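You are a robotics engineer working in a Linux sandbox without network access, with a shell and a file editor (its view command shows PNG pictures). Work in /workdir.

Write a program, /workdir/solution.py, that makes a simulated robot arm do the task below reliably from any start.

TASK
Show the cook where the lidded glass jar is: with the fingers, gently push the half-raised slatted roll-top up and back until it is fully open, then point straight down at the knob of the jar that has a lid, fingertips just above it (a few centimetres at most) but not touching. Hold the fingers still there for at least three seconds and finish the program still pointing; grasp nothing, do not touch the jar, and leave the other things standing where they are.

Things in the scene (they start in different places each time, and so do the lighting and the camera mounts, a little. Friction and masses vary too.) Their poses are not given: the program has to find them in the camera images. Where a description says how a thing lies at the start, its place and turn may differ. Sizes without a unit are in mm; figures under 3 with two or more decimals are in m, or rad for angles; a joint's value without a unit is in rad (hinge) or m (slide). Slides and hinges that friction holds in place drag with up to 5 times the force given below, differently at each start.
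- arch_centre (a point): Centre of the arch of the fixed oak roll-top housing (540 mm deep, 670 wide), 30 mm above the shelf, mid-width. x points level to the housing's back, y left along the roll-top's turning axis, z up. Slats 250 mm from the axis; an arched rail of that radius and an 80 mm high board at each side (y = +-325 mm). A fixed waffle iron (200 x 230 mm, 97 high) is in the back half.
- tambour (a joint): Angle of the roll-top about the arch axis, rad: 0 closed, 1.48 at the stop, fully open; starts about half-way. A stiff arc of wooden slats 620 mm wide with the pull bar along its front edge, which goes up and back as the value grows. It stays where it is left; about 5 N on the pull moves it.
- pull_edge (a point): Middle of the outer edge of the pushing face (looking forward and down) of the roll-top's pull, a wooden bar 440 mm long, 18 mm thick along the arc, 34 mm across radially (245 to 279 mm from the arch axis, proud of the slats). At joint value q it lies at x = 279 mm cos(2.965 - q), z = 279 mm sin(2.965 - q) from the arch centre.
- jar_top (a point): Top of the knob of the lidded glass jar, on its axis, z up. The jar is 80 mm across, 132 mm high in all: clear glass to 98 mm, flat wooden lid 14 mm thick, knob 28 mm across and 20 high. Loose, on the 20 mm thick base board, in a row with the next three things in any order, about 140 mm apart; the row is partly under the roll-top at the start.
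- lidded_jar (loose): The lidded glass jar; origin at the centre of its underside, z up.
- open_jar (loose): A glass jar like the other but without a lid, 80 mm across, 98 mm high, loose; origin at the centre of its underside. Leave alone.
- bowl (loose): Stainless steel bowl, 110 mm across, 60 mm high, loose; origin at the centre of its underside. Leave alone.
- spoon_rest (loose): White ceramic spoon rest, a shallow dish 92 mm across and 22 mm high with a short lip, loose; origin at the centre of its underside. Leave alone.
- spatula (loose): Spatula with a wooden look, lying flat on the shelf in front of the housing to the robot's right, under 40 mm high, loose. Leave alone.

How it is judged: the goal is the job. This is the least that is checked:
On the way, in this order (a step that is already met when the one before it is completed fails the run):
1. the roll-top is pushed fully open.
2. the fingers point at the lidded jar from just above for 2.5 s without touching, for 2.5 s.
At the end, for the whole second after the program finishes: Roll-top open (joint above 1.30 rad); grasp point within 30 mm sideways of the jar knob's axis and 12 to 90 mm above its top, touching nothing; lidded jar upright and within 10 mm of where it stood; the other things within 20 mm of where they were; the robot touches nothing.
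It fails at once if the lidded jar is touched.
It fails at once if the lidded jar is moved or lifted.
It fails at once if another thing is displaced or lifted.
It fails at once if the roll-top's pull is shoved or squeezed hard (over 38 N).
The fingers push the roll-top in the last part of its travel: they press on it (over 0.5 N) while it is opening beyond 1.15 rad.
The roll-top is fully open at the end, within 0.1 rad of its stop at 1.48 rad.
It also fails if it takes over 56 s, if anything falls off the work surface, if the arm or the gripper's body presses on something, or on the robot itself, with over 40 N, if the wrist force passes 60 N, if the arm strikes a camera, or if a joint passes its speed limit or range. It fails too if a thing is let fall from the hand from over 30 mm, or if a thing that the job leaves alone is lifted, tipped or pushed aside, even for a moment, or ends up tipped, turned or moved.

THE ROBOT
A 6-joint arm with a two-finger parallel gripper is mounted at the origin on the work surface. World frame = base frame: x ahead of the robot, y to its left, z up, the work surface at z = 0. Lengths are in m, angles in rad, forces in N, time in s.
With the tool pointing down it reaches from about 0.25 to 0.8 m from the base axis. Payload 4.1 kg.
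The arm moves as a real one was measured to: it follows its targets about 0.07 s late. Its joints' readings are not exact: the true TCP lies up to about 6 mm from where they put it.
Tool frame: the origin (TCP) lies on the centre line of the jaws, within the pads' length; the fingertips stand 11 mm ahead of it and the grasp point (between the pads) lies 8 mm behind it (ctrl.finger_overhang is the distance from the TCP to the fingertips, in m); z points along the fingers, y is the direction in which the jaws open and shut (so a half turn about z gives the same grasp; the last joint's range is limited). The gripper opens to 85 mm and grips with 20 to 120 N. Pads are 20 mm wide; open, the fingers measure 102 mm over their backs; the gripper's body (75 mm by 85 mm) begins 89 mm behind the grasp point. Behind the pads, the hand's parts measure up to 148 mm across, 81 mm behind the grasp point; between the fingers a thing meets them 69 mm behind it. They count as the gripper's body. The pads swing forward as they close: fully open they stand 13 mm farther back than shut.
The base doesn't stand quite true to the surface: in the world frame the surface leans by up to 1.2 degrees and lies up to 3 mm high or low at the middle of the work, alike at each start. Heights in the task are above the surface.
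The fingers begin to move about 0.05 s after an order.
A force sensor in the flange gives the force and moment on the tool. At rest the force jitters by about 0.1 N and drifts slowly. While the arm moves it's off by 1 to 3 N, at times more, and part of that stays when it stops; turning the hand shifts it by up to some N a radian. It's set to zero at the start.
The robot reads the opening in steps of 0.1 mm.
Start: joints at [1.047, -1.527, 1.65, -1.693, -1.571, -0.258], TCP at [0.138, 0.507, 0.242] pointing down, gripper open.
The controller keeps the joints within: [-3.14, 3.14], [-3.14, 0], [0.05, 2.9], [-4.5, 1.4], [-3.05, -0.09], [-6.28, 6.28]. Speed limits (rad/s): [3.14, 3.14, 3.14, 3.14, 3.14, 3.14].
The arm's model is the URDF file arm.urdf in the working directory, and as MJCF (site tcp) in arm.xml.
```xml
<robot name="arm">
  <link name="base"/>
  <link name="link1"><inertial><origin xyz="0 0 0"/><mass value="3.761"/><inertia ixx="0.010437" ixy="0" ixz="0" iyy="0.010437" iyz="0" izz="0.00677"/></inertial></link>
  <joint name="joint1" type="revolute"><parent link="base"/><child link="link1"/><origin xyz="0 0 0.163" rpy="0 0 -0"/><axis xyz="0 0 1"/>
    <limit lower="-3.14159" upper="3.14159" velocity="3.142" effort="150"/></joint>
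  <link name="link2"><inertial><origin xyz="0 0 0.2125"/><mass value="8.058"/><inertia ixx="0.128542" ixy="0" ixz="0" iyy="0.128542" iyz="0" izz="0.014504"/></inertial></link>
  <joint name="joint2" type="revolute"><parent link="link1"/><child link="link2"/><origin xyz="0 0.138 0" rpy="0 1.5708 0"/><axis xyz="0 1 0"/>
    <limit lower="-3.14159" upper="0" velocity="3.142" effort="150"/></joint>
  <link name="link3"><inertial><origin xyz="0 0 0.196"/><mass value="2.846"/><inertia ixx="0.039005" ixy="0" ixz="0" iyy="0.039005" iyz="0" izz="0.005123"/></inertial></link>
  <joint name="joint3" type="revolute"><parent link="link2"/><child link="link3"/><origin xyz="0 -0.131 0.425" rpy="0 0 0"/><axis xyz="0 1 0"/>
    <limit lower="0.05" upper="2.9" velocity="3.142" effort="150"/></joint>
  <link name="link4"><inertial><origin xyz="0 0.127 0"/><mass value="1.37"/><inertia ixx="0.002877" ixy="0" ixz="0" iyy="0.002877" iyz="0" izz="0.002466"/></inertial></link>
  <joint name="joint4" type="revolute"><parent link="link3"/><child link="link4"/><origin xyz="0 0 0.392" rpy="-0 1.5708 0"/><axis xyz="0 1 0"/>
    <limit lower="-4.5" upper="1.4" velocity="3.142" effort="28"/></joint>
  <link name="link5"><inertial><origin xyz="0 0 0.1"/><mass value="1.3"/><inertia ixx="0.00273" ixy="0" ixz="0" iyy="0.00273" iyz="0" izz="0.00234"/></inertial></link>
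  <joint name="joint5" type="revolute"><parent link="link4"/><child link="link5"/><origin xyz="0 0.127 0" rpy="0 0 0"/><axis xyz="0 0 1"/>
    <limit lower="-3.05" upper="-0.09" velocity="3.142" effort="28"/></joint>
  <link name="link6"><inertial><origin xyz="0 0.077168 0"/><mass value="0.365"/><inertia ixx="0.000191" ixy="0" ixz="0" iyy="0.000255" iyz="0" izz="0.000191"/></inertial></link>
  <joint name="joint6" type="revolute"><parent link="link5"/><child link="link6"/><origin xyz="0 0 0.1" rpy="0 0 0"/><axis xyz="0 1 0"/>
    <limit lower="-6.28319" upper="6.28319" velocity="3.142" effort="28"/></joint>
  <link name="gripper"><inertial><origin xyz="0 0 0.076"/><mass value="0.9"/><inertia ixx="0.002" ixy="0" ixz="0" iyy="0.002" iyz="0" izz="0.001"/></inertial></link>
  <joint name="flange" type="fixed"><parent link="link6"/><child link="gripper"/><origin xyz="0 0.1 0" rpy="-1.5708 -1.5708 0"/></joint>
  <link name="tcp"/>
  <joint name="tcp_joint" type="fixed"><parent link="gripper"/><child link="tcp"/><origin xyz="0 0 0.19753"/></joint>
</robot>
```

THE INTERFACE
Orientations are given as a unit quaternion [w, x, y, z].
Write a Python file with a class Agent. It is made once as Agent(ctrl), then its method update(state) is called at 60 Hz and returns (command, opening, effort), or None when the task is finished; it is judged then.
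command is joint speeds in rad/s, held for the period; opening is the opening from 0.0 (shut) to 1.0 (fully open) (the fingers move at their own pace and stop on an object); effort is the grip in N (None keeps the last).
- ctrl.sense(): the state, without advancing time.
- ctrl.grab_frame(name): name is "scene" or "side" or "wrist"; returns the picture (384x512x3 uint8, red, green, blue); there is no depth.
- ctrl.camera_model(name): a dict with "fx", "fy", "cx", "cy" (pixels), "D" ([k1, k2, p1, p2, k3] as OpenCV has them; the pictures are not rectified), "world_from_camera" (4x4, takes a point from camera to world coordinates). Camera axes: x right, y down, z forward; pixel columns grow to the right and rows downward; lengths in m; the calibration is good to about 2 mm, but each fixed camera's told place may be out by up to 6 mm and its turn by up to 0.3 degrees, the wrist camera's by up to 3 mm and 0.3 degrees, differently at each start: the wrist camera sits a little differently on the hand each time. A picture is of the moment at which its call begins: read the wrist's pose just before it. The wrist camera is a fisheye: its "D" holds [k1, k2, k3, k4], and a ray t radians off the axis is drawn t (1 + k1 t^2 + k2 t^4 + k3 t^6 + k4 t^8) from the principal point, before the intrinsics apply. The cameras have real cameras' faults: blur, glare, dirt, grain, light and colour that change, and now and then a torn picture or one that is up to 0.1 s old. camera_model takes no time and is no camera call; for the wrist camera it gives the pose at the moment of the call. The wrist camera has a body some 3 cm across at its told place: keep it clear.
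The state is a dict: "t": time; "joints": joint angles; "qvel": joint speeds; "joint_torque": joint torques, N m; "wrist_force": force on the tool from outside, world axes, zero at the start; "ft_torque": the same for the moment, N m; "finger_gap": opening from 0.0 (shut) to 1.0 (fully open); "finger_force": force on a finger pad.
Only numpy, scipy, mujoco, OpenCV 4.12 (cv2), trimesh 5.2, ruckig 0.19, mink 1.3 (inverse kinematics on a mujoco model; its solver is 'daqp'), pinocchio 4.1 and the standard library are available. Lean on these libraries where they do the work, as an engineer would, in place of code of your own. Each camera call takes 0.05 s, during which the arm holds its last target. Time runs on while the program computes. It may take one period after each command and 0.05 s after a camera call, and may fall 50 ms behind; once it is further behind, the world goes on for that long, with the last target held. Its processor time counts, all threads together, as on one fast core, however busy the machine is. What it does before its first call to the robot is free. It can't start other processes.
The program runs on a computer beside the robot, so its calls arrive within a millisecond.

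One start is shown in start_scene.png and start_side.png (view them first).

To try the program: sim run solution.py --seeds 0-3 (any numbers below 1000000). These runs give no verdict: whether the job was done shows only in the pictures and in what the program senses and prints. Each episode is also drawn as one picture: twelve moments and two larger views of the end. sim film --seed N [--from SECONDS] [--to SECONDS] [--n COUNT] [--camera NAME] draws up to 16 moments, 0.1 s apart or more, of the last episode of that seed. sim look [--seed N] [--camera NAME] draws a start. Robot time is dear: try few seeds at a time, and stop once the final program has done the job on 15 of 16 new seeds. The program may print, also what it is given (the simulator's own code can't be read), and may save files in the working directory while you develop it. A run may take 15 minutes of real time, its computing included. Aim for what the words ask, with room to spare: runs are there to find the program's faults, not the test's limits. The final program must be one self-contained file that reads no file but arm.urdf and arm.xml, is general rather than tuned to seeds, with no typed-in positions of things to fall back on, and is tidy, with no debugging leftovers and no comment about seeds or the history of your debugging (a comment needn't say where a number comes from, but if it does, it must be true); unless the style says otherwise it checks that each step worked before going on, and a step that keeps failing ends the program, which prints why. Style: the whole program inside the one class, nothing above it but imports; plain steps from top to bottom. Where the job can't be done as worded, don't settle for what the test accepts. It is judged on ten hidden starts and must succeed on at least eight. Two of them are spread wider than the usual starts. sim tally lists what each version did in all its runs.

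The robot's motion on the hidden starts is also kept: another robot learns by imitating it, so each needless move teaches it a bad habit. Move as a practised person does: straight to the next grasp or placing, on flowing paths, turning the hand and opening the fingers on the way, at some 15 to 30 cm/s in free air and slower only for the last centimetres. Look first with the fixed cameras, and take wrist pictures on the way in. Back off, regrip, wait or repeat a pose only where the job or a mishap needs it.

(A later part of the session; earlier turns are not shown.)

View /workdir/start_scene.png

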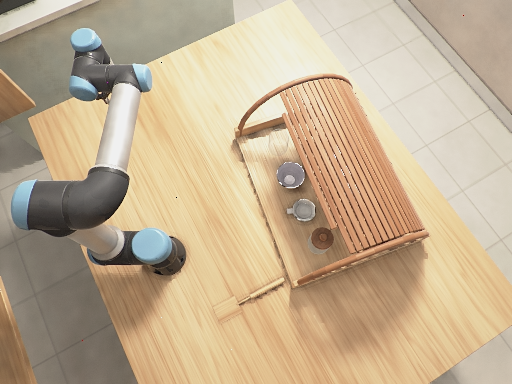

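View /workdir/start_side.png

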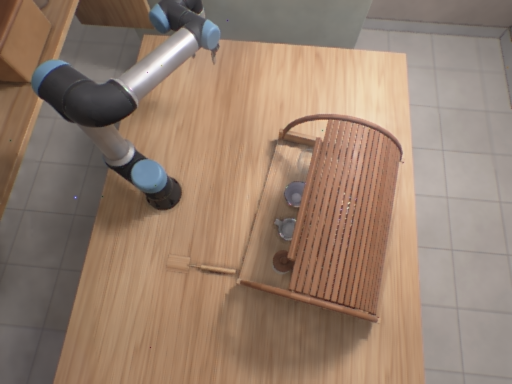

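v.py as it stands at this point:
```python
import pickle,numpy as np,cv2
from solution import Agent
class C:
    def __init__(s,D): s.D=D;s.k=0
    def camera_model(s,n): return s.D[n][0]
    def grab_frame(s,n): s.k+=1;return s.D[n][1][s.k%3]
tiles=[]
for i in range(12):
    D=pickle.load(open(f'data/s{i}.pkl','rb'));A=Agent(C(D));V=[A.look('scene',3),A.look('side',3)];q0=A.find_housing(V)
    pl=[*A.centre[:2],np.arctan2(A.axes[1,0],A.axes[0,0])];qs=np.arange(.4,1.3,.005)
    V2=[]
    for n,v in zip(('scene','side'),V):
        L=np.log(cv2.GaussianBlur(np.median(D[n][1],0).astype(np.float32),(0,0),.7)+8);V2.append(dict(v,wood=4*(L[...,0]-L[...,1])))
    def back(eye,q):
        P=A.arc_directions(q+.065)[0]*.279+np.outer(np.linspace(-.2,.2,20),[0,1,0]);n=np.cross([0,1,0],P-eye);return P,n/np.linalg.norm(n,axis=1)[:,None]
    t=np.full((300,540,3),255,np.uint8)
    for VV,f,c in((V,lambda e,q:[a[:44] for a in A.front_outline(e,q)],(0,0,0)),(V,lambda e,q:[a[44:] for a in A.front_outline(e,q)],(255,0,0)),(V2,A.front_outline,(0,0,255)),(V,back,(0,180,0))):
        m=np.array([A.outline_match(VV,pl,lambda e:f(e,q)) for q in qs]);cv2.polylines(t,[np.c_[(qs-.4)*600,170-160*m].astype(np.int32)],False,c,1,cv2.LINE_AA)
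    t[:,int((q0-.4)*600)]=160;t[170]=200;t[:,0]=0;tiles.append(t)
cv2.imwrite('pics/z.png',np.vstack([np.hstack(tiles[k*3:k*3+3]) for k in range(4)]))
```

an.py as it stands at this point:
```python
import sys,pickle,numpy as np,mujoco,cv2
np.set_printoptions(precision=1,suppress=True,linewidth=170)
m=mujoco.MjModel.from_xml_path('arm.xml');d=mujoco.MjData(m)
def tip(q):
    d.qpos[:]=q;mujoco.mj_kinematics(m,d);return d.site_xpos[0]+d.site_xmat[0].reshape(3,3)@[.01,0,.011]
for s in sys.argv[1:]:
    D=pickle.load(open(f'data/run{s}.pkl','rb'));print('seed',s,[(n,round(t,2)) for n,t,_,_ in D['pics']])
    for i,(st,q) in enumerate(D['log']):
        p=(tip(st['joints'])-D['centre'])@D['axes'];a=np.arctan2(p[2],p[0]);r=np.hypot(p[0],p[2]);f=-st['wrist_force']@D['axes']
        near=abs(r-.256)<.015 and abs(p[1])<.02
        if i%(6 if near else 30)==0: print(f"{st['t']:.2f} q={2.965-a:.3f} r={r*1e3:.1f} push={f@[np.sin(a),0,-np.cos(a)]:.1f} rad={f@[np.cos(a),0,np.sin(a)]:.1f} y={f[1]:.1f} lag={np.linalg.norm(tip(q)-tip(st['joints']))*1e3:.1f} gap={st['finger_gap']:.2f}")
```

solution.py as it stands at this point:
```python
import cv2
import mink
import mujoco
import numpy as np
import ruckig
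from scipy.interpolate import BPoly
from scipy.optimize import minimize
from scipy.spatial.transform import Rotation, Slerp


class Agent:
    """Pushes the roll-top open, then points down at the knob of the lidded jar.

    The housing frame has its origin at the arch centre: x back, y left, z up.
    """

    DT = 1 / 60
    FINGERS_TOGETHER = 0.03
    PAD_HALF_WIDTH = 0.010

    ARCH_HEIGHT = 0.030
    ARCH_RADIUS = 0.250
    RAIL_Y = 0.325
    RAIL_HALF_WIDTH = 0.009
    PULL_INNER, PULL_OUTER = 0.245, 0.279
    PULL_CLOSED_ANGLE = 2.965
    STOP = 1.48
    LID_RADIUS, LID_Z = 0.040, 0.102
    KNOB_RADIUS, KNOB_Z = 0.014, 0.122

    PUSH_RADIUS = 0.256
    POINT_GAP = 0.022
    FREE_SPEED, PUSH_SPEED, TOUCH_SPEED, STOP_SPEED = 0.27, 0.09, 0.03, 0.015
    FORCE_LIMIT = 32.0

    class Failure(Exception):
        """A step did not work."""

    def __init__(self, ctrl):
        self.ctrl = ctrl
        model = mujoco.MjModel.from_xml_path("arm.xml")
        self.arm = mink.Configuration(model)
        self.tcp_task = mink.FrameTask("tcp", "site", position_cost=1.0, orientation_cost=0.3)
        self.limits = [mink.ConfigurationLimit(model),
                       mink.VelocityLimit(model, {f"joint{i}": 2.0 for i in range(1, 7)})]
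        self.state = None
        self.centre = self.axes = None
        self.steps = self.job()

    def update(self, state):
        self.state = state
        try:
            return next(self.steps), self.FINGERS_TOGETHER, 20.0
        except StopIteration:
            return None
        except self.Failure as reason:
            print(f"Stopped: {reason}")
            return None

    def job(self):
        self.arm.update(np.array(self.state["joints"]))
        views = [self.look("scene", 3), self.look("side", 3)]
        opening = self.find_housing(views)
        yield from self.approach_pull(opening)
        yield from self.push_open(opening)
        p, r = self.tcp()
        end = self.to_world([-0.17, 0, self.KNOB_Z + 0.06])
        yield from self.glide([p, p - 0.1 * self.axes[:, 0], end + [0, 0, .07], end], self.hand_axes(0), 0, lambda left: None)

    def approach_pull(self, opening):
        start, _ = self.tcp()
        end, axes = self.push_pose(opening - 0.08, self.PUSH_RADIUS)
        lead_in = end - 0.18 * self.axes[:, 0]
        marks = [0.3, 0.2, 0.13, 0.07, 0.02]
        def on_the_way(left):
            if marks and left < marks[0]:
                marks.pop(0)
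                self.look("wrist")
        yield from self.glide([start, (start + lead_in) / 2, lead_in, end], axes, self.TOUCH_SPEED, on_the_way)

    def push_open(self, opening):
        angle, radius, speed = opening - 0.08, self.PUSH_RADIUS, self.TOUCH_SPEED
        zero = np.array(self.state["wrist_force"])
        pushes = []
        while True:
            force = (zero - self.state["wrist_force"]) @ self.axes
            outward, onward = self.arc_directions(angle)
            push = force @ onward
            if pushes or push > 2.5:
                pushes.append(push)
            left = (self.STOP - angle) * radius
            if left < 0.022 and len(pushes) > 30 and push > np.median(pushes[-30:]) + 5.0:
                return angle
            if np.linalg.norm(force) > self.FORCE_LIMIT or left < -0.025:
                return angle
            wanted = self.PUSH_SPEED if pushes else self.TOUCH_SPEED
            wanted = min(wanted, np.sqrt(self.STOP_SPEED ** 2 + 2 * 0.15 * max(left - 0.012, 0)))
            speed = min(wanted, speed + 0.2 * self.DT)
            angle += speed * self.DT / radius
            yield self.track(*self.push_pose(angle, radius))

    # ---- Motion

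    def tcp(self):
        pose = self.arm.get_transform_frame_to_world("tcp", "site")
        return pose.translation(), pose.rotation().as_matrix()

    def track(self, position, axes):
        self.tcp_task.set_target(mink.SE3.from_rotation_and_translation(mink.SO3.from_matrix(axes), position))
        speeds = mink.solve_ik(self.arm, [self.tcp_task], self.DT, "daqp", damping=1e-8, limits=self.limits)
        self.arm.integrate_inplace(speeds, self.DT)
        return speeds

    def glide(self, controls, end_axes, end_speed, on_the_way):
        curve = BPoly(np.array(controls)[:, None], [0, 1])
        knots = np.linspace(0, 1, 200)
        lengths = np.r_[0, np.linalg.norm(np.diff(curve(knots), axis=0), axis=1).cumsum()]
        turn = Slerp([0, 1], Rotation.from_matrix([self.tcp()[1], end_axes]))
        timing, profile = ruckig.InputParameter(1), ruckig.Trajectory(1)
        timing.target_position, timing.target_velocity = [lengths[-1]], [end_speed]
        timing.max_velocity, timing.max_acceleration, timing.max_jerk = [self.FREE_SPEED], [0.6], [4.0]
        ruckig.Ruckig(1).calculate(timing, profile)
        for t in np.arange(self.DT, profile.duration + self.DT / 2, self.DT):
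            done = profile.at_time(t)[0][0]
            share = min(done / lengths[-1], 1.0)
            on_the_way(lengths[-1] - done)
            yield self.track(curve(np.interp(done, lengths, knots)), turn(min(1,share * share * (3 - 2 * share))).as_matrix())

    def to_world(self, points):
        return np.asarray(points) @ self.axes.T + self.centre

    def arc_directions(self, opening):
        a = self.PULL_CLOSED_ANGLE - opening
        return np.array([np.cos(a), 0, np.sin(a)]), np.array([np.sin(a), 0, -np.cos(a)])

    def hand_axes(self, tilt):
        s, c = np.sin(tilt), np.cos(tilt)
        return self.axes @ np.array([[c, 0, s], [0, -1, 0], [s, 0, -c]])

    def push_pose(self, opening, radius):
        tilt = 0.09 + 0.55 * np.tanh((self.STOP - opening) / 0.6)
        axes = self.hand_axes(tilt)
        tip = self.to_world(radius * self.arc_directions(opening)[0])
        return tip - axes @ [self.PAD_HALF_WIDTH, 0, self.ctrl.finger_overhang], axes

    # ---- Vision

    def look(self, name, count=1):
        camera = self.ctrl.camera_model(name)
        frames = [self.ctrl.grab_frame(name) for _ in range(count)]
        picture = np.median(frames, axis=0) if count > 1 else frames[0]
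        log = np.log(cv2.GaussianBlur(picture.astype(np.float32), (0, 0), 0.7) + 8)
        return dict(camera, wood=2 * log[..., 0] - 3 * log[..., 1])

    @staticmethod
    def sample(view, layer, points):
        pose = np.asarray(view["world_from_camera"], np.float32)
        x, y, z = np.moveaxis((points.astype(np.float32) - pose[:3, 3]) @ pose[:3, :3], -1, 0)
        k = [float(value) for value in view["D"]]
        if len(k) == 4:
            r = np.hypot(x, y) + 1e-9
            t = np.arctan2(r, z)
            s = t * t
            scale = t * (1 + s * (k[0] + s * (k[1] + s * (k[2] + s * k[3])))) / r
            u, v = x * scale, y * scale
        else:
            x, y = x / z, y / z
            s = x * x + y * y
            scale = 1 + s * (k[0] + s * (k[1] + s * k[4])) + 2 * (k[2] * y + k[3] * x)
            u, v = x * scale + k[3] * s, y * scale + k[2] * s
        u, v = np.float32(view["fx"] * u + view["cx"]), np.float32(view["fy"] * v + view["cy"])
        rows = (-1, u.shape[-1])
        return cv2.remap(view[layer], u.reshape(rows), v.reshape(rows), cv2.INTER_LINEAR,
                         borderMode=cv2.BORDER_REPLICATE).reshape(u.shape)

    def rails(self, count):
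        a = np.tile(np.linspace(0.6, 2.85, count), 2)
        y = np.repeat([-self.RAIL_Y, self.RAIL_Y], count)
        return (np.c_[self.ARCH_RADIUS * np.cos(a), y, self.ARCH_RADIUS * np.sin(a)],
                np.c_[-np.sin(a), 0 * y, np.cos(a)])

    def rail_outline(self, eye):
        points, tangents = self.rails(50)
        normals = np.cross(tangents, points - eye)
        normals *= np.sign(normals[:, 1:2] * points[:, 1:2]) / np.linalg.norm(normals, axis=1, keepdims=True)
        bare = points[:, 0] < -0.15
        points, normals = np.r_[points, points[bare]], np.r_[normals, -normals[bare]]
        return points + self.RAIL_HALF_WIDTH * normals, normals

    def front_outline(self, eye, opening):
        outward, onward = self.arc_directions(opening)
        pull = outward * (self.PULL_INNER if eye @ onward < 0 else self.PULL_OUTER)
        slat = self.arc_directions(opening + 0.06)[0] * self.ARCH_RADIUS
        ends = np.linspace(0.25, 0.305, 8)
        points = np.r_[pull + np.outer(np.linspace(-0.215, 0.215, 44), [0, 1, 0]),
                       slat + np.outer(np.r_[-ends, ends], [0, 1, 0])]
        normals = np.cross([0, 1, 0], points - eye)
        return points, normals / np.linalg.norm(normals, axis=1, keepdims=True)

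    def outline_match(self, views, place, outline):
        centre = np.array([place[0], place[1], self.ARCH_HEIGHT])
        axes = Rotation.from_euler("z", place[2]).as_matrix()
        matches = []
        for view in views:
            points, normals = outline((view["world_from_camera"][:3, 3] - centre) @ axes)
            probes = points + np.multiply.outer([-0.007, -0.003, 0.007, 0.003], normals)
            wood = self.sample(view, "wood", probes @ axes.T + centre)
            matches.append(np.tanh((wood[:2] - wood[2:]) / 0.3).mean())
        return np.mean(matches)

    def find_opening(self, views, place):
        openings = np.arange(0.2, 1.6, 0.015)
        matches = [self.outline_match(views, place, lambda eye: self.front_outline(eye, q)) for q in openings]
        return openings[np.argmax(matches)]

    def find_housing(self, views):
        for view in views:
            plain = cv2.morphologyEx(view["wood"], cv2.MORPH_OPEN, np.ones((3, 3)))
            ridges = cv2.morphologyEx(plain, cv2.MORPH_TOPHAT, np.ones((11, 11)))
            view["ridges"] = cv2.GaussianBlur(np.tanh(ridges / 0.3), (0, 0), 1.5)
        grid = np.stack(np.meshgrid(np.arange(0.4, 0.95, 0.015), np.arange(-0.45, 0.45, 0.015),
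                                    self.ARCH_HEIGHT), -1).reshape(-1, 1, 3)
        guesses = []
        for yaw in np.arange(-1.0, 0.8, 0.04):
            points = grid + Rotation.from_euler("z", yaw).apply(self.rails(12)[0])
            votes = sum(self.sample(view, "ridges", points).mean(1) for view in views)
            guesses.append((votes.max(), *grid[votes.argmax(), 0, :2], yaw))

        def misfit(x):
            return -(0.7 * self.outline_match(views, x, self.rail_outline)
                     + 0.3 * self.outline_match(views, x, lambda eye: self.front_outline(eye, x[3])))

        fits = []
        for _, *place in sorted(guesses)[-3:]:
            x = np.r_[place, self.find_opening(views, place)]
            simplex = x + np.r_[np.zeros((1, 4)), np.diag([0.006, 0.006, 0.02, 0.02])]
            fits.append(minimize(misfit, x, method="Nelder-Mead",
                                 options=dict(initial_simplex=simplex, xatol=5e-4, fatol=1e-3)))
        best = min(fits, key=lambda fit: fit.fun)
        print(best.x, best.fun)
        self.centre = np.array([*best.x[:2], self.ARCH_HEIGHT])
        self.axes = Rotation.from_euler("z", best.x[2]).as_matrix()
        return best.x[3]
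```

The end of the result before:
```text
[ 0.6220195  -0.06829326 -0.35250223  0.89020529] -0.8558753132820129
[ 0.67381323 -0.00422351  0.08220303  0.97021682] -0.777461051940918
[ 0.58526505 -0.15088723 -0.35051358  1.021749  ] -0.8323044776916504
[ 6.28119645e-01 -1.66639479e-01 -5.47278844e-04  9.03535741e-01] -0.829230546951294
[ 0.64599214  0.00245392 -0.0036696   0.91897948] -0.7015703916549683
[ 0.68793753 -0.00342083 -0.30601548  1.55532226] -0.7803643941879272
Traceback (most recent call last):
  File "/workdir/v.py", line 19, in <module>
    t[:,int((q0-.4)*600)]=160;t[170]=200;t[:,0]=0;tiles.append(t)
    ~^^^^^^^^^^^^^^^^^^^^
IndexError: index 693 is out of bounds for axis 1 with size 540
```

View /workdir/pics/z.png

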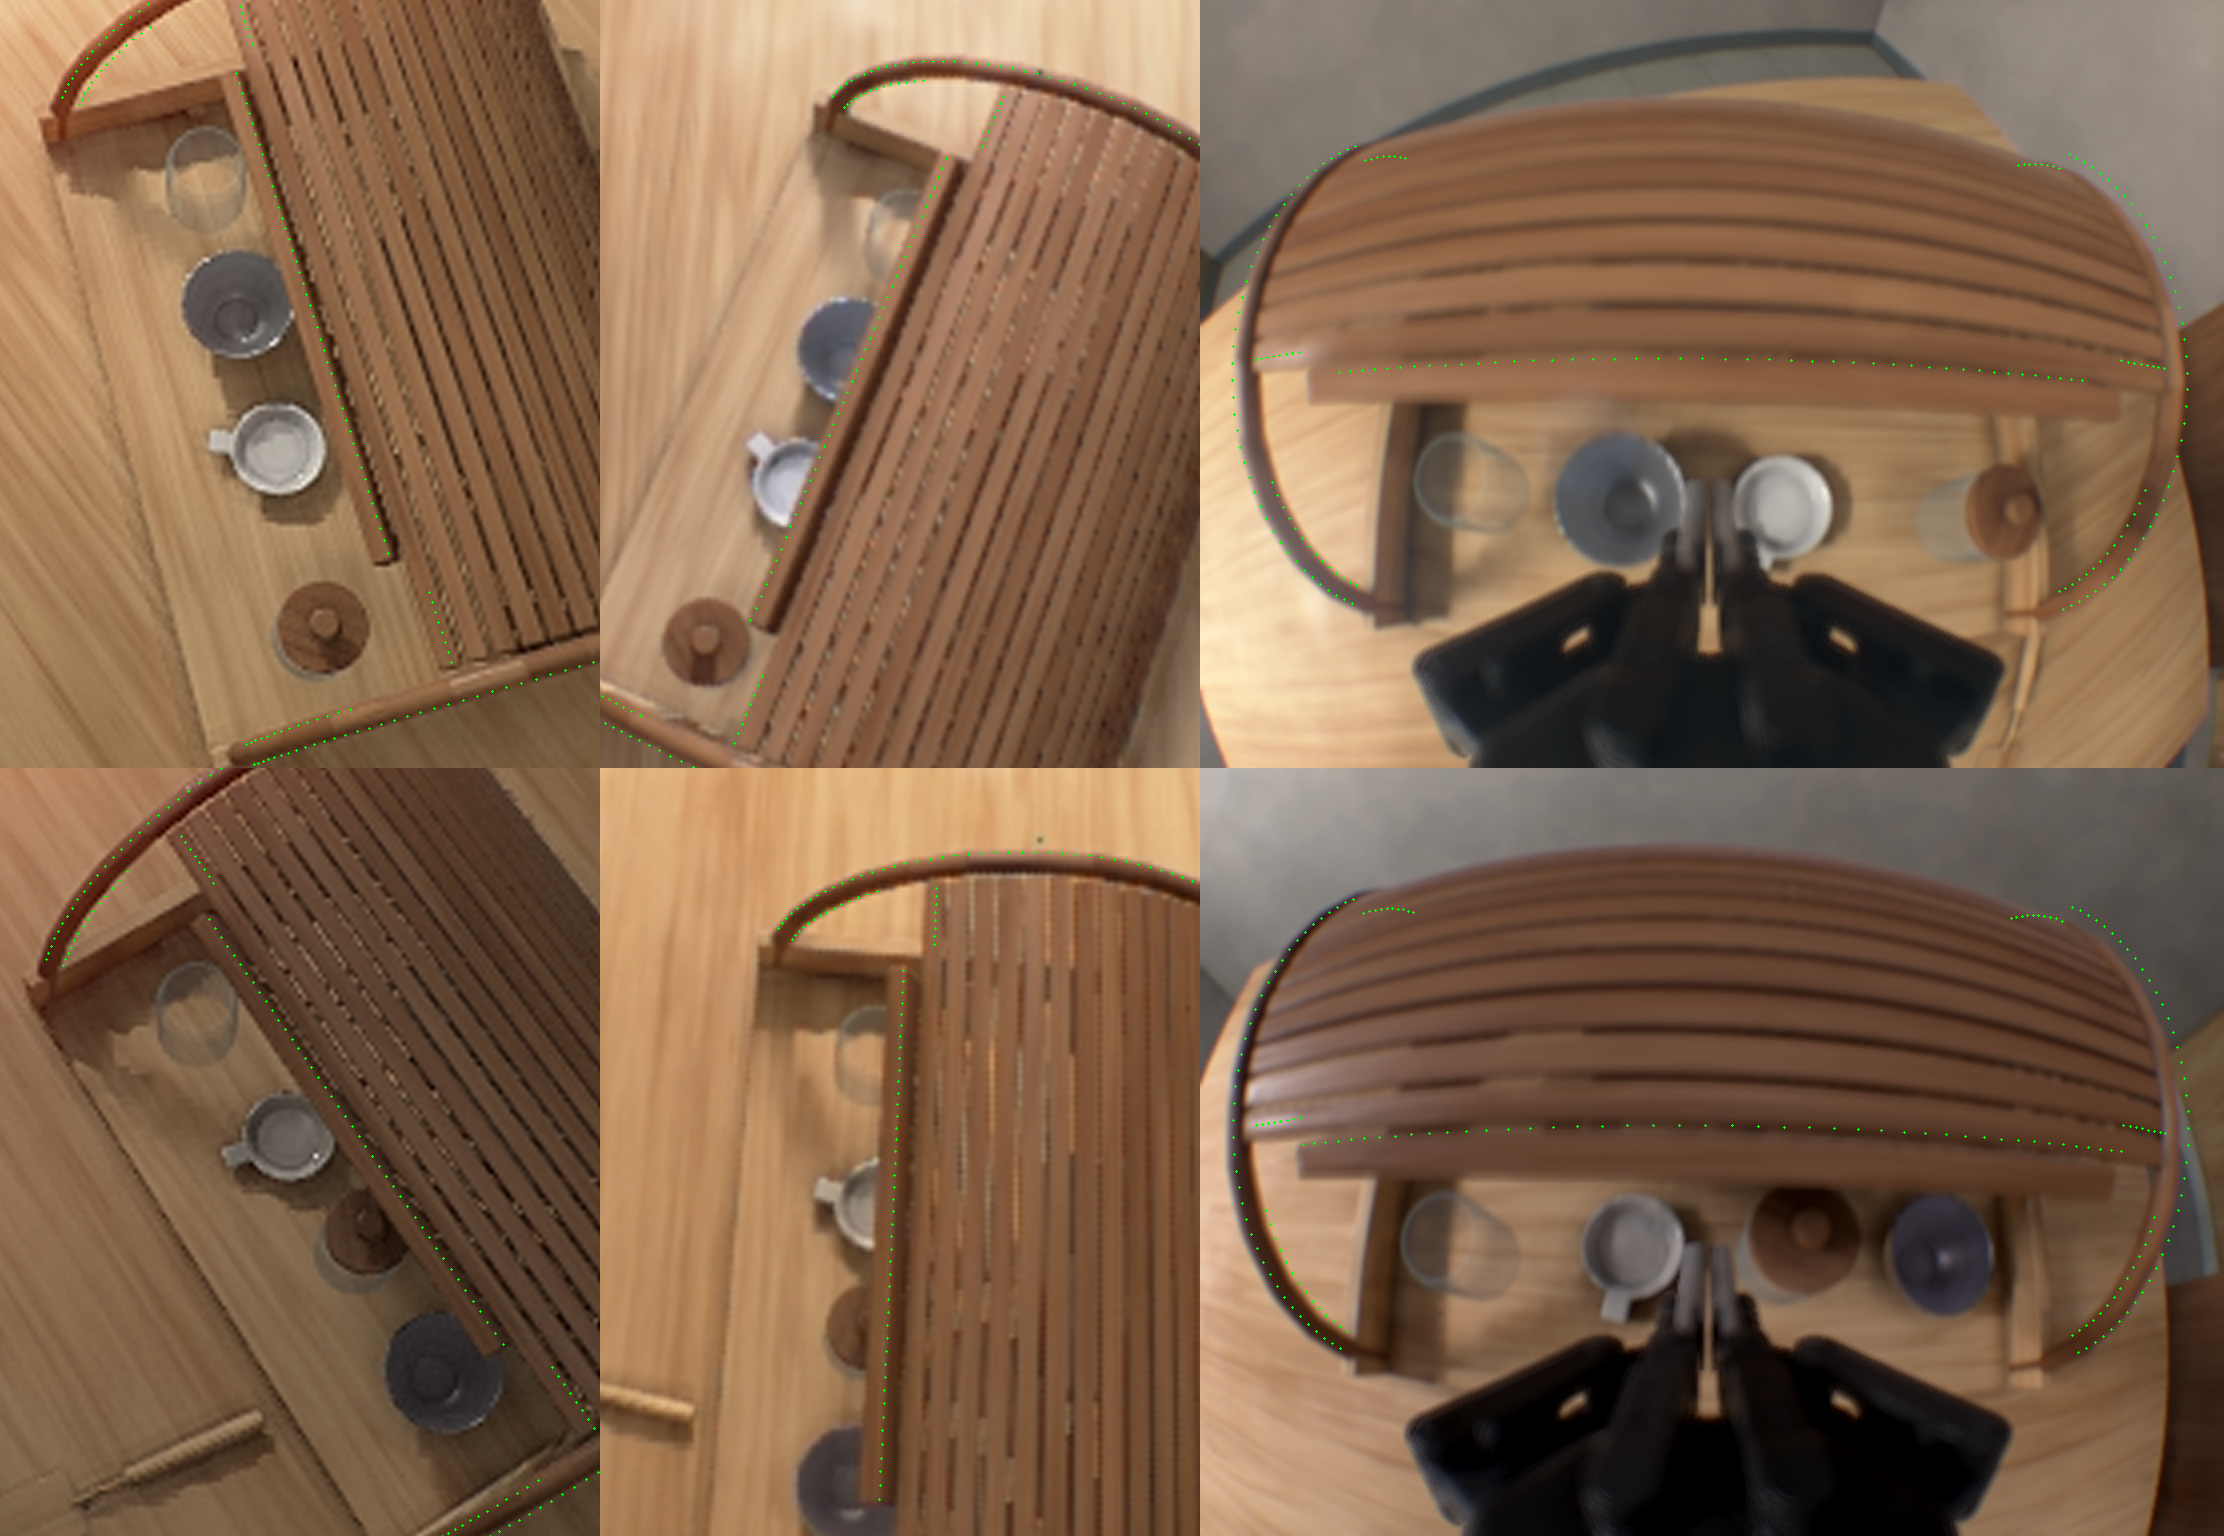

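```bash
cd /workdir; sed -i 's/t\[:,int((q0-.4)\*600)\]/t[:,min(539,int((q0-.4)*600))]/' v.py; python v.py | tail -6
```

View /workdir/pics/z.png

```text
[ 0.67475976 -0.01926522 -0.15744408  0.82620258] -0.8429690599441528
[ 0.6931282   0.08950711 -0.28593884  0.91010716] -0.8109527826309204
[ 0.65913416  0.12951315 -0.09440526  0.90906866] -0.7458794713020325
[ 0.67852828 -0.02627358  0.09303727  1.50227723] -0.6641861796379089
[ 0.62735858 -0.15539558 -0.45421423  0.88624281] -0.705700695514679
[ 0.6178494  -0.11829153 -0.38920007  0.86341148] -0.8037902116775513
```

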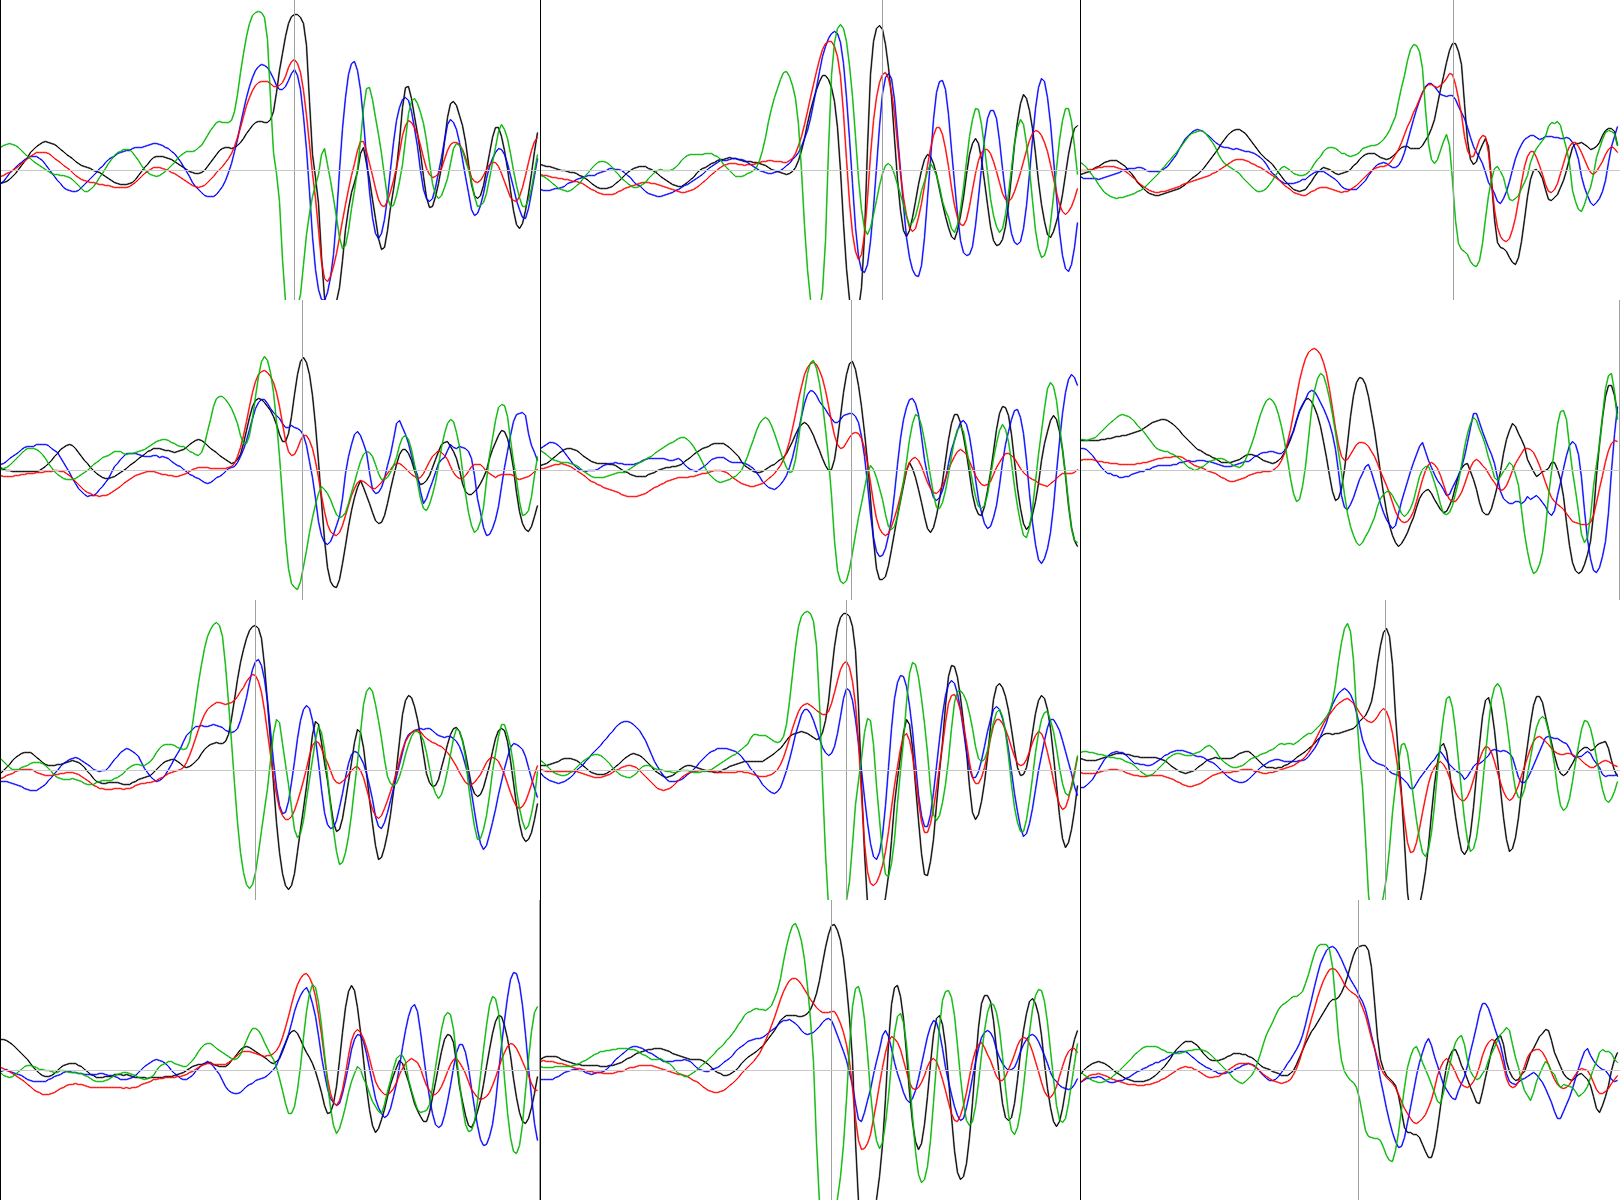

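```bash
cd /workdir; cat > solution.py <<'E'
import cv2
import mink
import mujoco
import numpy as np
import ruckig
from scipy.interpolate import BPoly
from scipy.optimize import minimize
from scipy.spatial.transform import Rotation, Slerp


class Agent:
    """Pushes the roll-top open, then points down at the knob of the lidded jar.

    The housing frame has its origin at the arch centre: x back, y left, z up.
    Steps are generators that yield one set of joint speeds per period.
    """

    DT = 1 / 60
    FINGERS_TOGETHER = 0.03
    PAD_HALF_WIDTH = 0.010

    # Shapes, in the housing frame.
    ARCH_HEIGHT, ARCH_RADIUS = 0.030, 0.250
    RAIL_Y, RAIL_HALF_WIDTH = 0.325, 0.009
    PULL_INNER, PULL_OUTER, PULL_ARC = 0.245, 0.279, 0.065
    PULL_CLOSED_ANGLE, STOP = 2.965, 1.48
    LID_RADIUS, LID_BOTTOM, LID_TOP, KNOB_TOP = 0.040, 0.088, 0.102, 0.122

    PUSH_RADIUS = 0.256  # fingertips' distance from the arch axis
    RUN_UP = 0.06  # arc covered slowly before the pull is met, rad
    POINT_GAP = 0.024  # fingertips above the knob
    LAST_DESCENT = 0.025
    FREE_SPEED, PUSH_SPEED, TOUCH_SPEED, STOP_SPEED = 0.27, 0.10, 0.035, 0.012
    FORCE_LIMIT = 33.0
    LID_MATCH = 0.3  # least match that counts as seeing the lid

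    class Failure(Exception):
        """A step did not work."""

    def __init__(self, ctrl):
        self.ctrl = ctrl
        model = mujoco.MjModel.from_xml_path("arm.xml")
        self.arm = mink.Configuration(model)  # the joint targets sent so far
        self.tcp_task = mink.FrameTask("tcp", "site", position_cost=1.0, orientation_cost=0.3)
        self.limits = [mink.ConfigurationLimit(model),
                       mink.VelocityLimit(model, {f"joint{i}": 2.0 for i in range(1, 7)})]
        self.state = None
        self.centre = self.axes = None  # the housing frame
        self.steps = self.job()

    def update(self, state):
        self.state = state
        try:
            return next(self.steps), self.FINGERS_TOGETHER, 20.0
        except StopIteration:
            return None
        except self.Failure as reason:
            print(f"Stopped: {reason}")
            return None

    # ---- The job

    def job(self):
        self.arm.update(np.array(self.state["joints"]))
        opening = self.find_housing()
        row_view = yield from self.approach_pull(opening)
        yield from self.push_open(opening)
        lid = self.check_open_and_find_jar(row_view)
        lid = yield from self.move_over_jar(lid)
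        yield from self.point_and_hold(lid)
        print("Done: the roll-top is open and the fingers point at the lidded jar.")

    def find_housing(self):
        """Sets the housing frame from the fixed cameras; returns the roll-top's angle."""
        for _ in range(3):
            views = [self.look("scene", 3), self.look("side", 3)]
            match, place, opening = self.fit_housing(views)
            if match > 0.4:
                self.centre, self.axes = self.housing_frame(place)
                return opening
        raise self.Failure("the fixed cameras do not show the roll-top housing")

    def approach_pull(self, opening):
        """Sweeps past the front of the side rail to the pull; returns a wrist view of the row."""
        start = self.tcp()[0]
        end, axes = self.push_pose(opening - self.RUN_UP, self.PUSH_RADIUS)
        via = self.to_housing((2 * start + end) / 3)
        via[0] = min(via[0], -self.ARCH_RADIUS - 0.07)
        lead_in = end - 0.09 * self.axes[:, 0]
        row_view = None
        for speeds in self.glide([start, via, lead_in, end], axes, end_speed=self.TOUCH_SPEED):
            yield speeds
            if row_view is None and np.linalg.norm(self.tcp()[0] - end) < 0.08:
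                row_view = self.look("wrist")
        return row_view

    def push_open(self, opening):
        """Carries the pull along its arc until the stop is felt, then takes the pressure off."""
        angle, radius, speed = opening - self.RUN_UP, self.PUSH_RADIUS, self.TOUCH_SPEED
        unloaded = np.array(self.state["wrist_force"])
        pushes = []
        while True:
            outward, onward = self.arc_directions(angle)
            force = (unloaded - self.state["wrist_force"]) @ self.axes
            pushes.append(force @ onward)
            left = (self.STOP - angle) * radius
            stop_felt = left < 0.016 and pushes[-1] > np.median(pushes[-25:]) + 4.0
            if stop_felt or np.linalg.norm(force) > self.FORCE_LIMIT or left < -0.025:
                break
            # Give way radially, so that the push stays along the arc.
            rubbing = force @ outward - np.clip(force @ outward, -4.0, 4.0)
            radius = np.clip(radius - 0.0006 * rubbing * self.DT,
                             self.PUSH_RADIUS - 0.008, self.PUSH_RADIUS + 0.008)
            braking = np.sqrt(self.STOP_SPEED ** 2 + 2 * 0.12 * max(left - 0.012, 0.0))
            cruising = self.PUSH_SPEED if angle > opening + 0.02 else self.TOUCH_SPEED
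            speed = min(speed + 0.25 * self.DT, cruising, braking)
            angle += speed * self.DT / radius
            yield self.track(*self.push_pose(angle, radius))
        for eased in angle - np.linspace(0.002, 0.012, 6):
            yield self.track(*self.push_pose(eased, radius))
        if left > 0.025:
            raise self.Failure(f"the roll-top jammed at {angle:.2f} rad")

    def check_open_and_find_jar(self, row_view):
        """Confirms that the roll-top stands at its stop; returns the lid's place in the housing."""
        for count in (1, 3, 3):
            views = [self.look("scene", count), self.look("side", count)]
            opening = self.read_opening(views, (self.centre, self.axes))
            match, lid = self.fit_lid([row_view], views, [-0.14, 0.0], [0.09, 0.28], 0.007)
            if opening < self.STOP - 0.1:
                fault = f"the roll-top is seen at {opening:.2f} rad, short of its stop"
            elif match < self.LID_MATCH:
                fault = "no jar with a lid is seen in the housing"
            else:
                return lid
        raise self.Failure(fault)

    def move_over_jar(self, lid):
        """Curves out and down to the knob, aiming again on the way; returns the lid's place."""
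        start, down, up = self.tcp()[0], self.hand_axes(0.0), self.axes[:, 2]
        above = self.pointing_position(lid) + self.LAST_DESCENT * up
        yield from self.glide([start, start - 0.07 * self.axes[:, 0], above + 0.07 * up, above],
                              down, end_speed=0.06)
        match, seen = self.fit_lid([self.look("wrist")], [], lid, [0.03, 0.03], 0.002)
        if match > self.LID_MATCH:
            lid = seen
        end = self.pointing_position(lid)
        yield from self.glide([above, above - self.LAST_DESCENT / 3 * up, end], down, start_speed=0.06)
        return lid

    def point_and_hold(self, lid):
        """Checks that the lid lies under the fingertips, and keeps them still."""
        for _ in range(3):
            yield from self.hold(0.3)
            match, seen = self.fit_lid([self.look("wrist", 3)], [], lid, [0.03, 0.03], 0.002)
            if match < self.LID_MATCH:
                continue
            if np.linalg.norm(seen - lid) < 0.008:
                yield from self.hold(3.0)
                return
            lid = seen
            yield from self.glide([self.tcp()[0], self.pointing_position(lid)], self.hand_axes(0.0))
        raise self.Failure("the wrist camera does not show the lid under the fingertips")

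    # ---- Poses

    def housing_frame(self, place):
        x, y, yaw = place
        return np.array([x, y, self.ARCH_HEIGHT]), Rotation.from_euler("z", yaw).as_matrix()

    def to_world(self, points):
        return np.asarray(points) @ self.axes.T + self.centre

    def to_housing(self, points):
        return (points - self.centre) @ self.axes

    def arc_directions(self, opening):
        """The radial direction and the direction of opening at the pull's pushing face."""
        a = self.PULL_CLOSED_ANGLE - opening
        return np.array([np.cos(a), 0, np.sin(a)]), np.array([np.sin(a), 0, -np.cos(a)])

    def hand_axes(self, tilt):
        """Fingers down, side by side along the pull, their tips tilted to the housing's back."""
        s, c = np.sin(tilt), np.cos(tilt)
        return self.axes @ np.array([[c, 0, s], [0, -1, 0], [s, 0, -c]])

    def push_pose(self, opening, radius):
        """The TCP pose that puts the fingertips' leading edge on the pull's pushing face."""
        axes = self.hand_axes(0.09 + 0.55 * np.tanh((self.STOP - opening) / 0.6))
        edge = self.to_world(radius * self.arc_directions(opening)[0])
        return edge - axes @ [self.PAD_HALF_WIDTH, 0, self.ctrl.finger_overhang], axes

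    def pointing_position(self, lid):
        return self.to_world([*lid, self.KNOB_TOP + self.POINT_GAP + self.ctrl.finger_overhang])

    # ---- Motion

    def tcp(self):
        pose = self.arm.get_transform_frame_to_world("tcp", "site")
        return pose.translation(), pose.rotation().as_matrix()

    def track(self, position, axes):
        """The joint speeds that bring the TCP's target to a pose in one period."""
        self.tcp_task.set_target(mink.SE3.from_rotation_and_translation(mink.SO3.from_matrix(axes), position))
        speeds = mink.solve_ik(self.arm, [self.tcp_task], self.DT, "daqp", damping=1e-8, limits=self.limits)
        self.arm.integrate_inplace(speeds, self.DT)
        if np.linalg.norm(self.tcp()[0] - position) > 0.02:
            raise self.Failure("the path is out of the arm's reach")
        return speeds

    def glide(self, controls, end_axes, start_speed=0.0, end_speed=0.0):
        """Follows a Bezier curve through free air, turning the hand on the way."""
        curve = BPoly(np.array(controls)[:, None], [0, 1])
        knots = np.linspace(0, 1, 200)
        lengths = np.r_[0, np.linalg.norm(np.diff(curve(knots), axis=0), axis=1).cumsum()]
        turn = Slerp([0, 1], Rotation.from_matrix([self.tcp()[1], end_axes]))
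        timing, profile = ruckig.InputParameter(1), ruckig.Trajectory(1)
        timing.current_position, timing.current_velocity = [0.0], [start_speed]
        timing.target_position, timing.target_velocity = [lengths[-1]], [end_speed]
        timing.max_velocity, timing.max_acceleration, timing.max_jerk = [self.FREE_SPEED], [0.6], [4.0]
        ruckig.Ruckig(1).calculate(timing, profile)
        for t in np.arange(self.DT, profile.duration + self.DT / 2, self.DT):
            if np.linalg.norm(self.state["wrist_force"]) > self.FORCE_LIMIT:
                raise self.Failure("the hand met something on its way")
            done = profile.at_time(t)[0][0]
            turned = np.sin(np.pi / 2 * done / lengths[-1]) ** 2
            yield self.track(curve(np.interp(done, lengths, knots)), turn(turned).as_matrix())

    def hold(self, seconds):
        until = self.state["t"] + seconds
        while self.state["t"] < until:
            yield np.zeros(6)

    # ---- Pictures

    def look(self, name, count=1):
        """A camera's model with two layers of its picture: "red", and "wood" (red and dark)."""
        camera = self.ctrl.camera_model(name)
        picture = np.median([self.ctrl.grab_frame(name) for _ in range(count)], axis=0)
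        log = np.log(cv2.GaussianBlur(picture.astype(np.float32), (0, 0), 0.7) + 8)
        red = 4 * (log[..., 0] - log[..., 1])
        return dict(camera, eye=camera["world_from_camera"][:3, 3], red=red, wood=red / 2 - log[..., 1])

    @staticmethod
    def sample(view, layer, points):
        """A layer's values where an array of world points is drawn."""
        pose = np.asarray(view["world_from_camera"], np.float32)
        x, y, z = np.moveaxis((points.astype(np.float32) - pose[:3, 3]) @ pose[:3, :3], -1, 0)
        k = [float(value) for value in view["D"]]
        if len(k) == 4:  # fisheye
            r = np.hypot(x, y) + 1e-9
            t = np.arctan2(r, z)
            s = t * t
            scale = t * (1 + s * (k[0] + s * (k[1] + s * (k[2] + s * k[3])))) / r
            u, v = x * scale, y * scale
        else:
            x, y = x / z, y / z
            s = x * x + y * y
            scale = 1 + s * (k[0] + s * (k[1] + s * k[4])) + 2 * (k[2] * y + k[3] * x)
            u, v = x * scale + k[3] * s, y * scale + k[2] * s
        u, v = np.float32(view["fx"] * u + view["cx"]), np.float32(view["fy"] * v + view["cy"])
        rows = (-1, u.shape[-1])
        return cv2.remap(view[layer], u.reshape(rows), v.reshape(rows), cv2.INTER_LINEAR,
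                         borderMode=cv2.BORDER_REPLICATE).reshape(u.shape)

    # ---- Seeing the housing

    def fit_housing(self, views):
        """Fits the outlines of rails and pull; returns the match, (x, y, yaw) and the opening."""
        def misfit(x):
            frame = self.housing_frame(x[:3])
            return -(0.7 * self.outline_match(views, frame, "wood", self.rail_outline)
                     + 0.3 * self.pull_match(views, frame, x[3]))

        fits = []
        for place in self.guess_places(views):
            x = np.r_[place, self.read_opening(views, self.housing_frame(place))]
            simplex = x + np.r_[np.zeros((1, 4)), np.diag([0.006, 0.006, 0.02, 0.02])]
            fits.append(minimize(misfit, x, method="Nelder-Mead",
                                 options=dict(initial_simplex=simplex, xatol=5e-4, fatol=1e-3)))
        best = min(fits, key=lambda fit: fit.fun)
        return -best.fun, best.x[:3], best.x[3]

    def guess_places(self, views):
        """Searches the work area for the two rails, which show as thin dark ridges."""
        for view in views:
            plain = cv2.morphologyEx(view["wood"], cv2.MORPH_OPEN, np.ones((3, 3)))
            ridges = cv2.morphologyEx(plain, cv2.MORPH_TOPHAT, np.ones((11, 11)))
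            view["ridges"] = cv2.GaussianBlur(np.tanh(ridges / 0.3), (0, 0), 1.5)
        grid = np.stack(np.meshgrid(np.arange(0.4, 0.95, 0.015), np.arange(-0.45, 0.45, 0.015),
                                    self.ARCH_HEIGHT), -1).reshape(-1, 1, 3)
        guesses = []
        for yaw in np.arange(-1.0, 0.8, 0.04):
            points = grid + Rotation.from_euler("z", yaw).apply(self.rails(12)[0])
            votes = sum(self.sample(view, "ridges", points).mean(1) for view in views)
            guesses.append((votes.max(), *grid[votes.argmax(), 0, :2], yaw))
        return [guess[1:] for guess in sorted(guesses)[-3:]]

    def read_opening(self, views, frame):
        """The roll-top's angle: the first strong match from the front, as slats match too."""
        openings = np.arange(0.3, 1.6, 0.015)
        matches = np.array([self.pull_match(views, frame, opening) for opening in openings])
        first = np.argmax(matches > 0.7 * matches.max())
        return openings[first + matches[first:first + 4].argmax()]

    def pull_match(self, views, frame, opening):
        """The red wood begins at the pull's front edge, and its back edge is shaded."""
        return (self.outline_match(views, frame, "red", self.front_outline, opening)
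                + self.outline_match(views, frame, "wood", self.pull_back_outline, opening)) / 2

    def outline_match(self, views, frame, layer, outline, *shape):
        """How steadily a layer drops across an outline, from -1 to 1."""
        centre, axes = frame
        matches = []
        for view in views:
            points, normals = outline((view["eye"] - centre) @ axes, *shape)
            probes = points + np.multiply.outer([-0.007, -0.003, 0.007, 0.003], normals)
            values = self.sample(view, layer, probes @ axes.T + centre)
            matches.append(np.tanh((values[:2] - values[2:]) / 0.3).mean())
        return np.mean(matches)

    def rails(self, count):
        """Points and tangents along both arched rails."""
        a = np.tile(np.linspace(0.6, 2.85, count), 2)
        y = np.repeat([-self.RAIL_Y, self.RAIL_Y], count)
        return (np.c_[self.ARCH_RADIUS * np.cos(a), y, self.ARCH_RADIUS * np.sin(a)],
                np.c_[-np.sin(a), 0 * y, np.cos(a)])

    def rail_outline(self, eye):
        """The rails' outer edges, and their inner edges in front of the slats."""
        points, tangents = self.rails(50)
        normals = np.cross(tangents, points - eye)
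        normals *= np.sign(normals[:, 1:2] * points[:, 1:2]) / np.linalg.norm(normals, axis=1, keepdims=True)
        bare = points[:, 0] < -0.15
        points, normals = np.r_[points, points[bare]], np.r_[normals, -normals[bare]]
        return points + self.RAIL_HALF_WIDTH * normals, normals

    def front_outline(self, eye, opening):
        """The pull's front edge, and the first slat's on either side of it."""
        outward, onward = self.arc_directions(opening)
        pull = outward * (self.PULL_INNER if eye @ onward < 0 else self.PULL_OUTER)
        slat = self.arc_directions(opening + self.PULL_ARC)[0] * self.ARCH_RADIUS
        y = np.linspace(-0.3, 0.3, 48)[:, None]
        return self.cross_edge(eye, np.where(abs(y) < 0.22, pull, slat) + y * [0, 1, 0])

    def pull_back_outline(self, eye, opening):
        edge = self.arc_directions(opening + self.PULL_ARC)[0] * self.PULL_OUTER
        return self.cross_edge(eye, edge + np.outer(np.linspace(-0.2, 0.2, 24), [0, 1, 0]))

    @staticmethod
    def cross_edge(eye, points):
        """An edge along the arch axis, with normals across the line of sight towards the front."""
        normals = (points - eye)[:, ::-1] * [1, 0, -1]
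        return points, normals / np.linalg.norm(normals, axis=1, keepdims=True)

    # ---- Seeing the lid

    def fit_lid(self, wrist_views, fixed_views, middle, reach, step):
        """The best match of the lid on a grid in the housing, and its (x, y)."""
        spans = [m + np.arange(-r, r + step / 2, step) for m, r in zip(middle, reach)]
        grid = np.stack(np.meshgrid(*spans, 0.0), -1).reshape(-1, 3)
        matches = [self.lid_match(view, grid) for view in wrist_views]
        if fixed_views:  # the arm may hide the lid from either or both
            matches.append(np.max([self.lid_match(view, grid) for view in fixed_views], axis=0).clip(0))
        match = np.average(matches, axis=0, weights=[2, 1][:len(matches)])
        return match.max(), grid[match.argmax(), :2]

    def lid_match(self, view, places):
        """How much each place looks like a lid-sized disc that is redder than the base board."""
        a = np.linspace(0, 2 * np.pi, 20, endpoint=False)
        ring = np.c_[np.cos(a), np.sin(a), 0 * a]
        centres = self.to_world(places)
        # The outline is the lid's lower rim on the side facing the camera, its upper rim elsewhere.
        facing = (view["eye"] - centres) @ ring.T > self.LID_RADIUS
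        axis = centres[:, None] + np.where(facing, self.LID_BOTTOM, self.LID_TOP)[..., None] * [0, 0, 1]
        inner, outer = (self.sample(view, "red", axis + (self.LID_RADIUS + d) * ring) for d in (-0.005, 0.005))
        disc = self.sample(view, "red", centres[:, None] + [0, 0, self.LID_TOP] + 0.022 * ring[::2])
        board = np.mgrid[-0.25:-0.1:8j, -0.28:0.28:24j, -0.01:-0.01:1j].reshape(3, -1).T
        board_red = np.median(self.sample(view, "red", self.to_world(board)))
        return np.minimum(np.tanh((inner - outer) / 0.3).mean(1), np.tanh((disc - board_red) / 0.15).mean(1))
E
cat > off.py <<'E'
import pickle,sys,time,numpy as np
from solution import Agent
np.set_printoptions(precision=3,suppress=True,linewidth=170)
class C:
    def __init__(s,D): s.D=D;s.k=0
    def camera_model(s,n): return s.D[n][0]
    def grab_frame(s,n): s.k+=1;return s.D[n][1][s.k%len(s.D[n][1])]
for i in range(12):
    D=pickle.load(open(f'data/s{i}.pkl','rb'));A=Agent(C(D));t=time.time();print(i,*A.fit_housing([A.look('scene',3),A.look('side',3)]),round(time.time()-t,2))
for s in(2,3):
    D=pickle.load(open(f'data/run{s}.pkl','rb'));A.centre,A.axes=D['centre'],D['axes'];V=[]
    for n,t,m,f in D['pics'][6:]:
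        A.ctrl=C({n:(m,[f])});t=time.time();v=A.look(n);V.append(v);print(n,*A.fit_lid([v],[],[-.14,0],[.09,.28],.007),round(time.time()-t,3))
    print(A.read_opening(V[-3:-1],(A.centre,A.axes)))
E
python off.py
```

```text
0 0.8277369141578674 [ 0.622 -0.068 -0.358] 0.8350130074946999 0.44
1 0.7865909934043884 [ 0.673 -0.004  0.082] 0.8943858760003048 0.39
2 0.7993546724319458 [ 0.586 -0.151 -0.349] 0.9594436278187425 0.39
3 0.8562536239624023 [ 0.626 -0.167 -0.008] 0.8480940381119919 0.4
4 0.7367178201675415 [ 0.645  0.002 -0.011] 0.8582696875491336 0.38
5 0.7547872066497803 [ 0.688 -0.003 -0.306] 0.7976967919476754 0.39
6 0.7875962853431702 [ 0.674 -0.02  -0.159] 0.7616650390616164 0.39
7 0.7596869468688965 [ 0.693  0.089 -0.284] 0.8417353571497188 0.4
8 0.752668023109436 [ 0.659  0.13  -0.094] 0.8431861763144982 0.38
9 0.6857503652572632 [ 0.675 -0.027  0.098] 0.931120506616349 0.43
10 0.703697144985199 [ 0.628 -0.156 -0.454] 0.8207906201973053 0.43
11 0.8040273785591125 [ 0.618 -0.119 -0.388] 0.8097233689684507 0.43
wrist 0.5482519268989563 [-0.16  -0.238] 0.007
wrist 0.7083627581596375 [-0.16  -0.238] 0.006
wrist 0.6569637060165405 [-0.16  -0.238] 0.006
wrist 0.7363393306732178 [-0.153 -0.238] 0.006
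wrist 0.768721878528595 [-0.153 -0.238] 0.007
scene 0.8789397478103638 [-0.153 -0.238] 0.005
side 0.9357945322990417 [-0.139 -0.238] 0.006
wrist 0.7399176955223083 [-0.153 -0.238] 0.006
1.470000000000001
wrist 0.843478798866272 [-0.146 -0.056] 0.012
wrist 0.9062129259109497 [-0.146 -0.063] 0.007
wrist 0.8673030138015747 [-0.146 -0.063] 0.006
wrist 0.8241132497787476 [-0.146 -0.063] 0.006
wrist 0.8788393139839172 [-0.139 -0.063] 0.007
scene 0.7745269536972046 [-0.139 -0.063] 0.006
side 0.6206138134002686 [-0.132 -0.07 ] 0.006
wrist 0.9503501653671265 [-0.139 -0.063] 0.006
1.470000000000001
```

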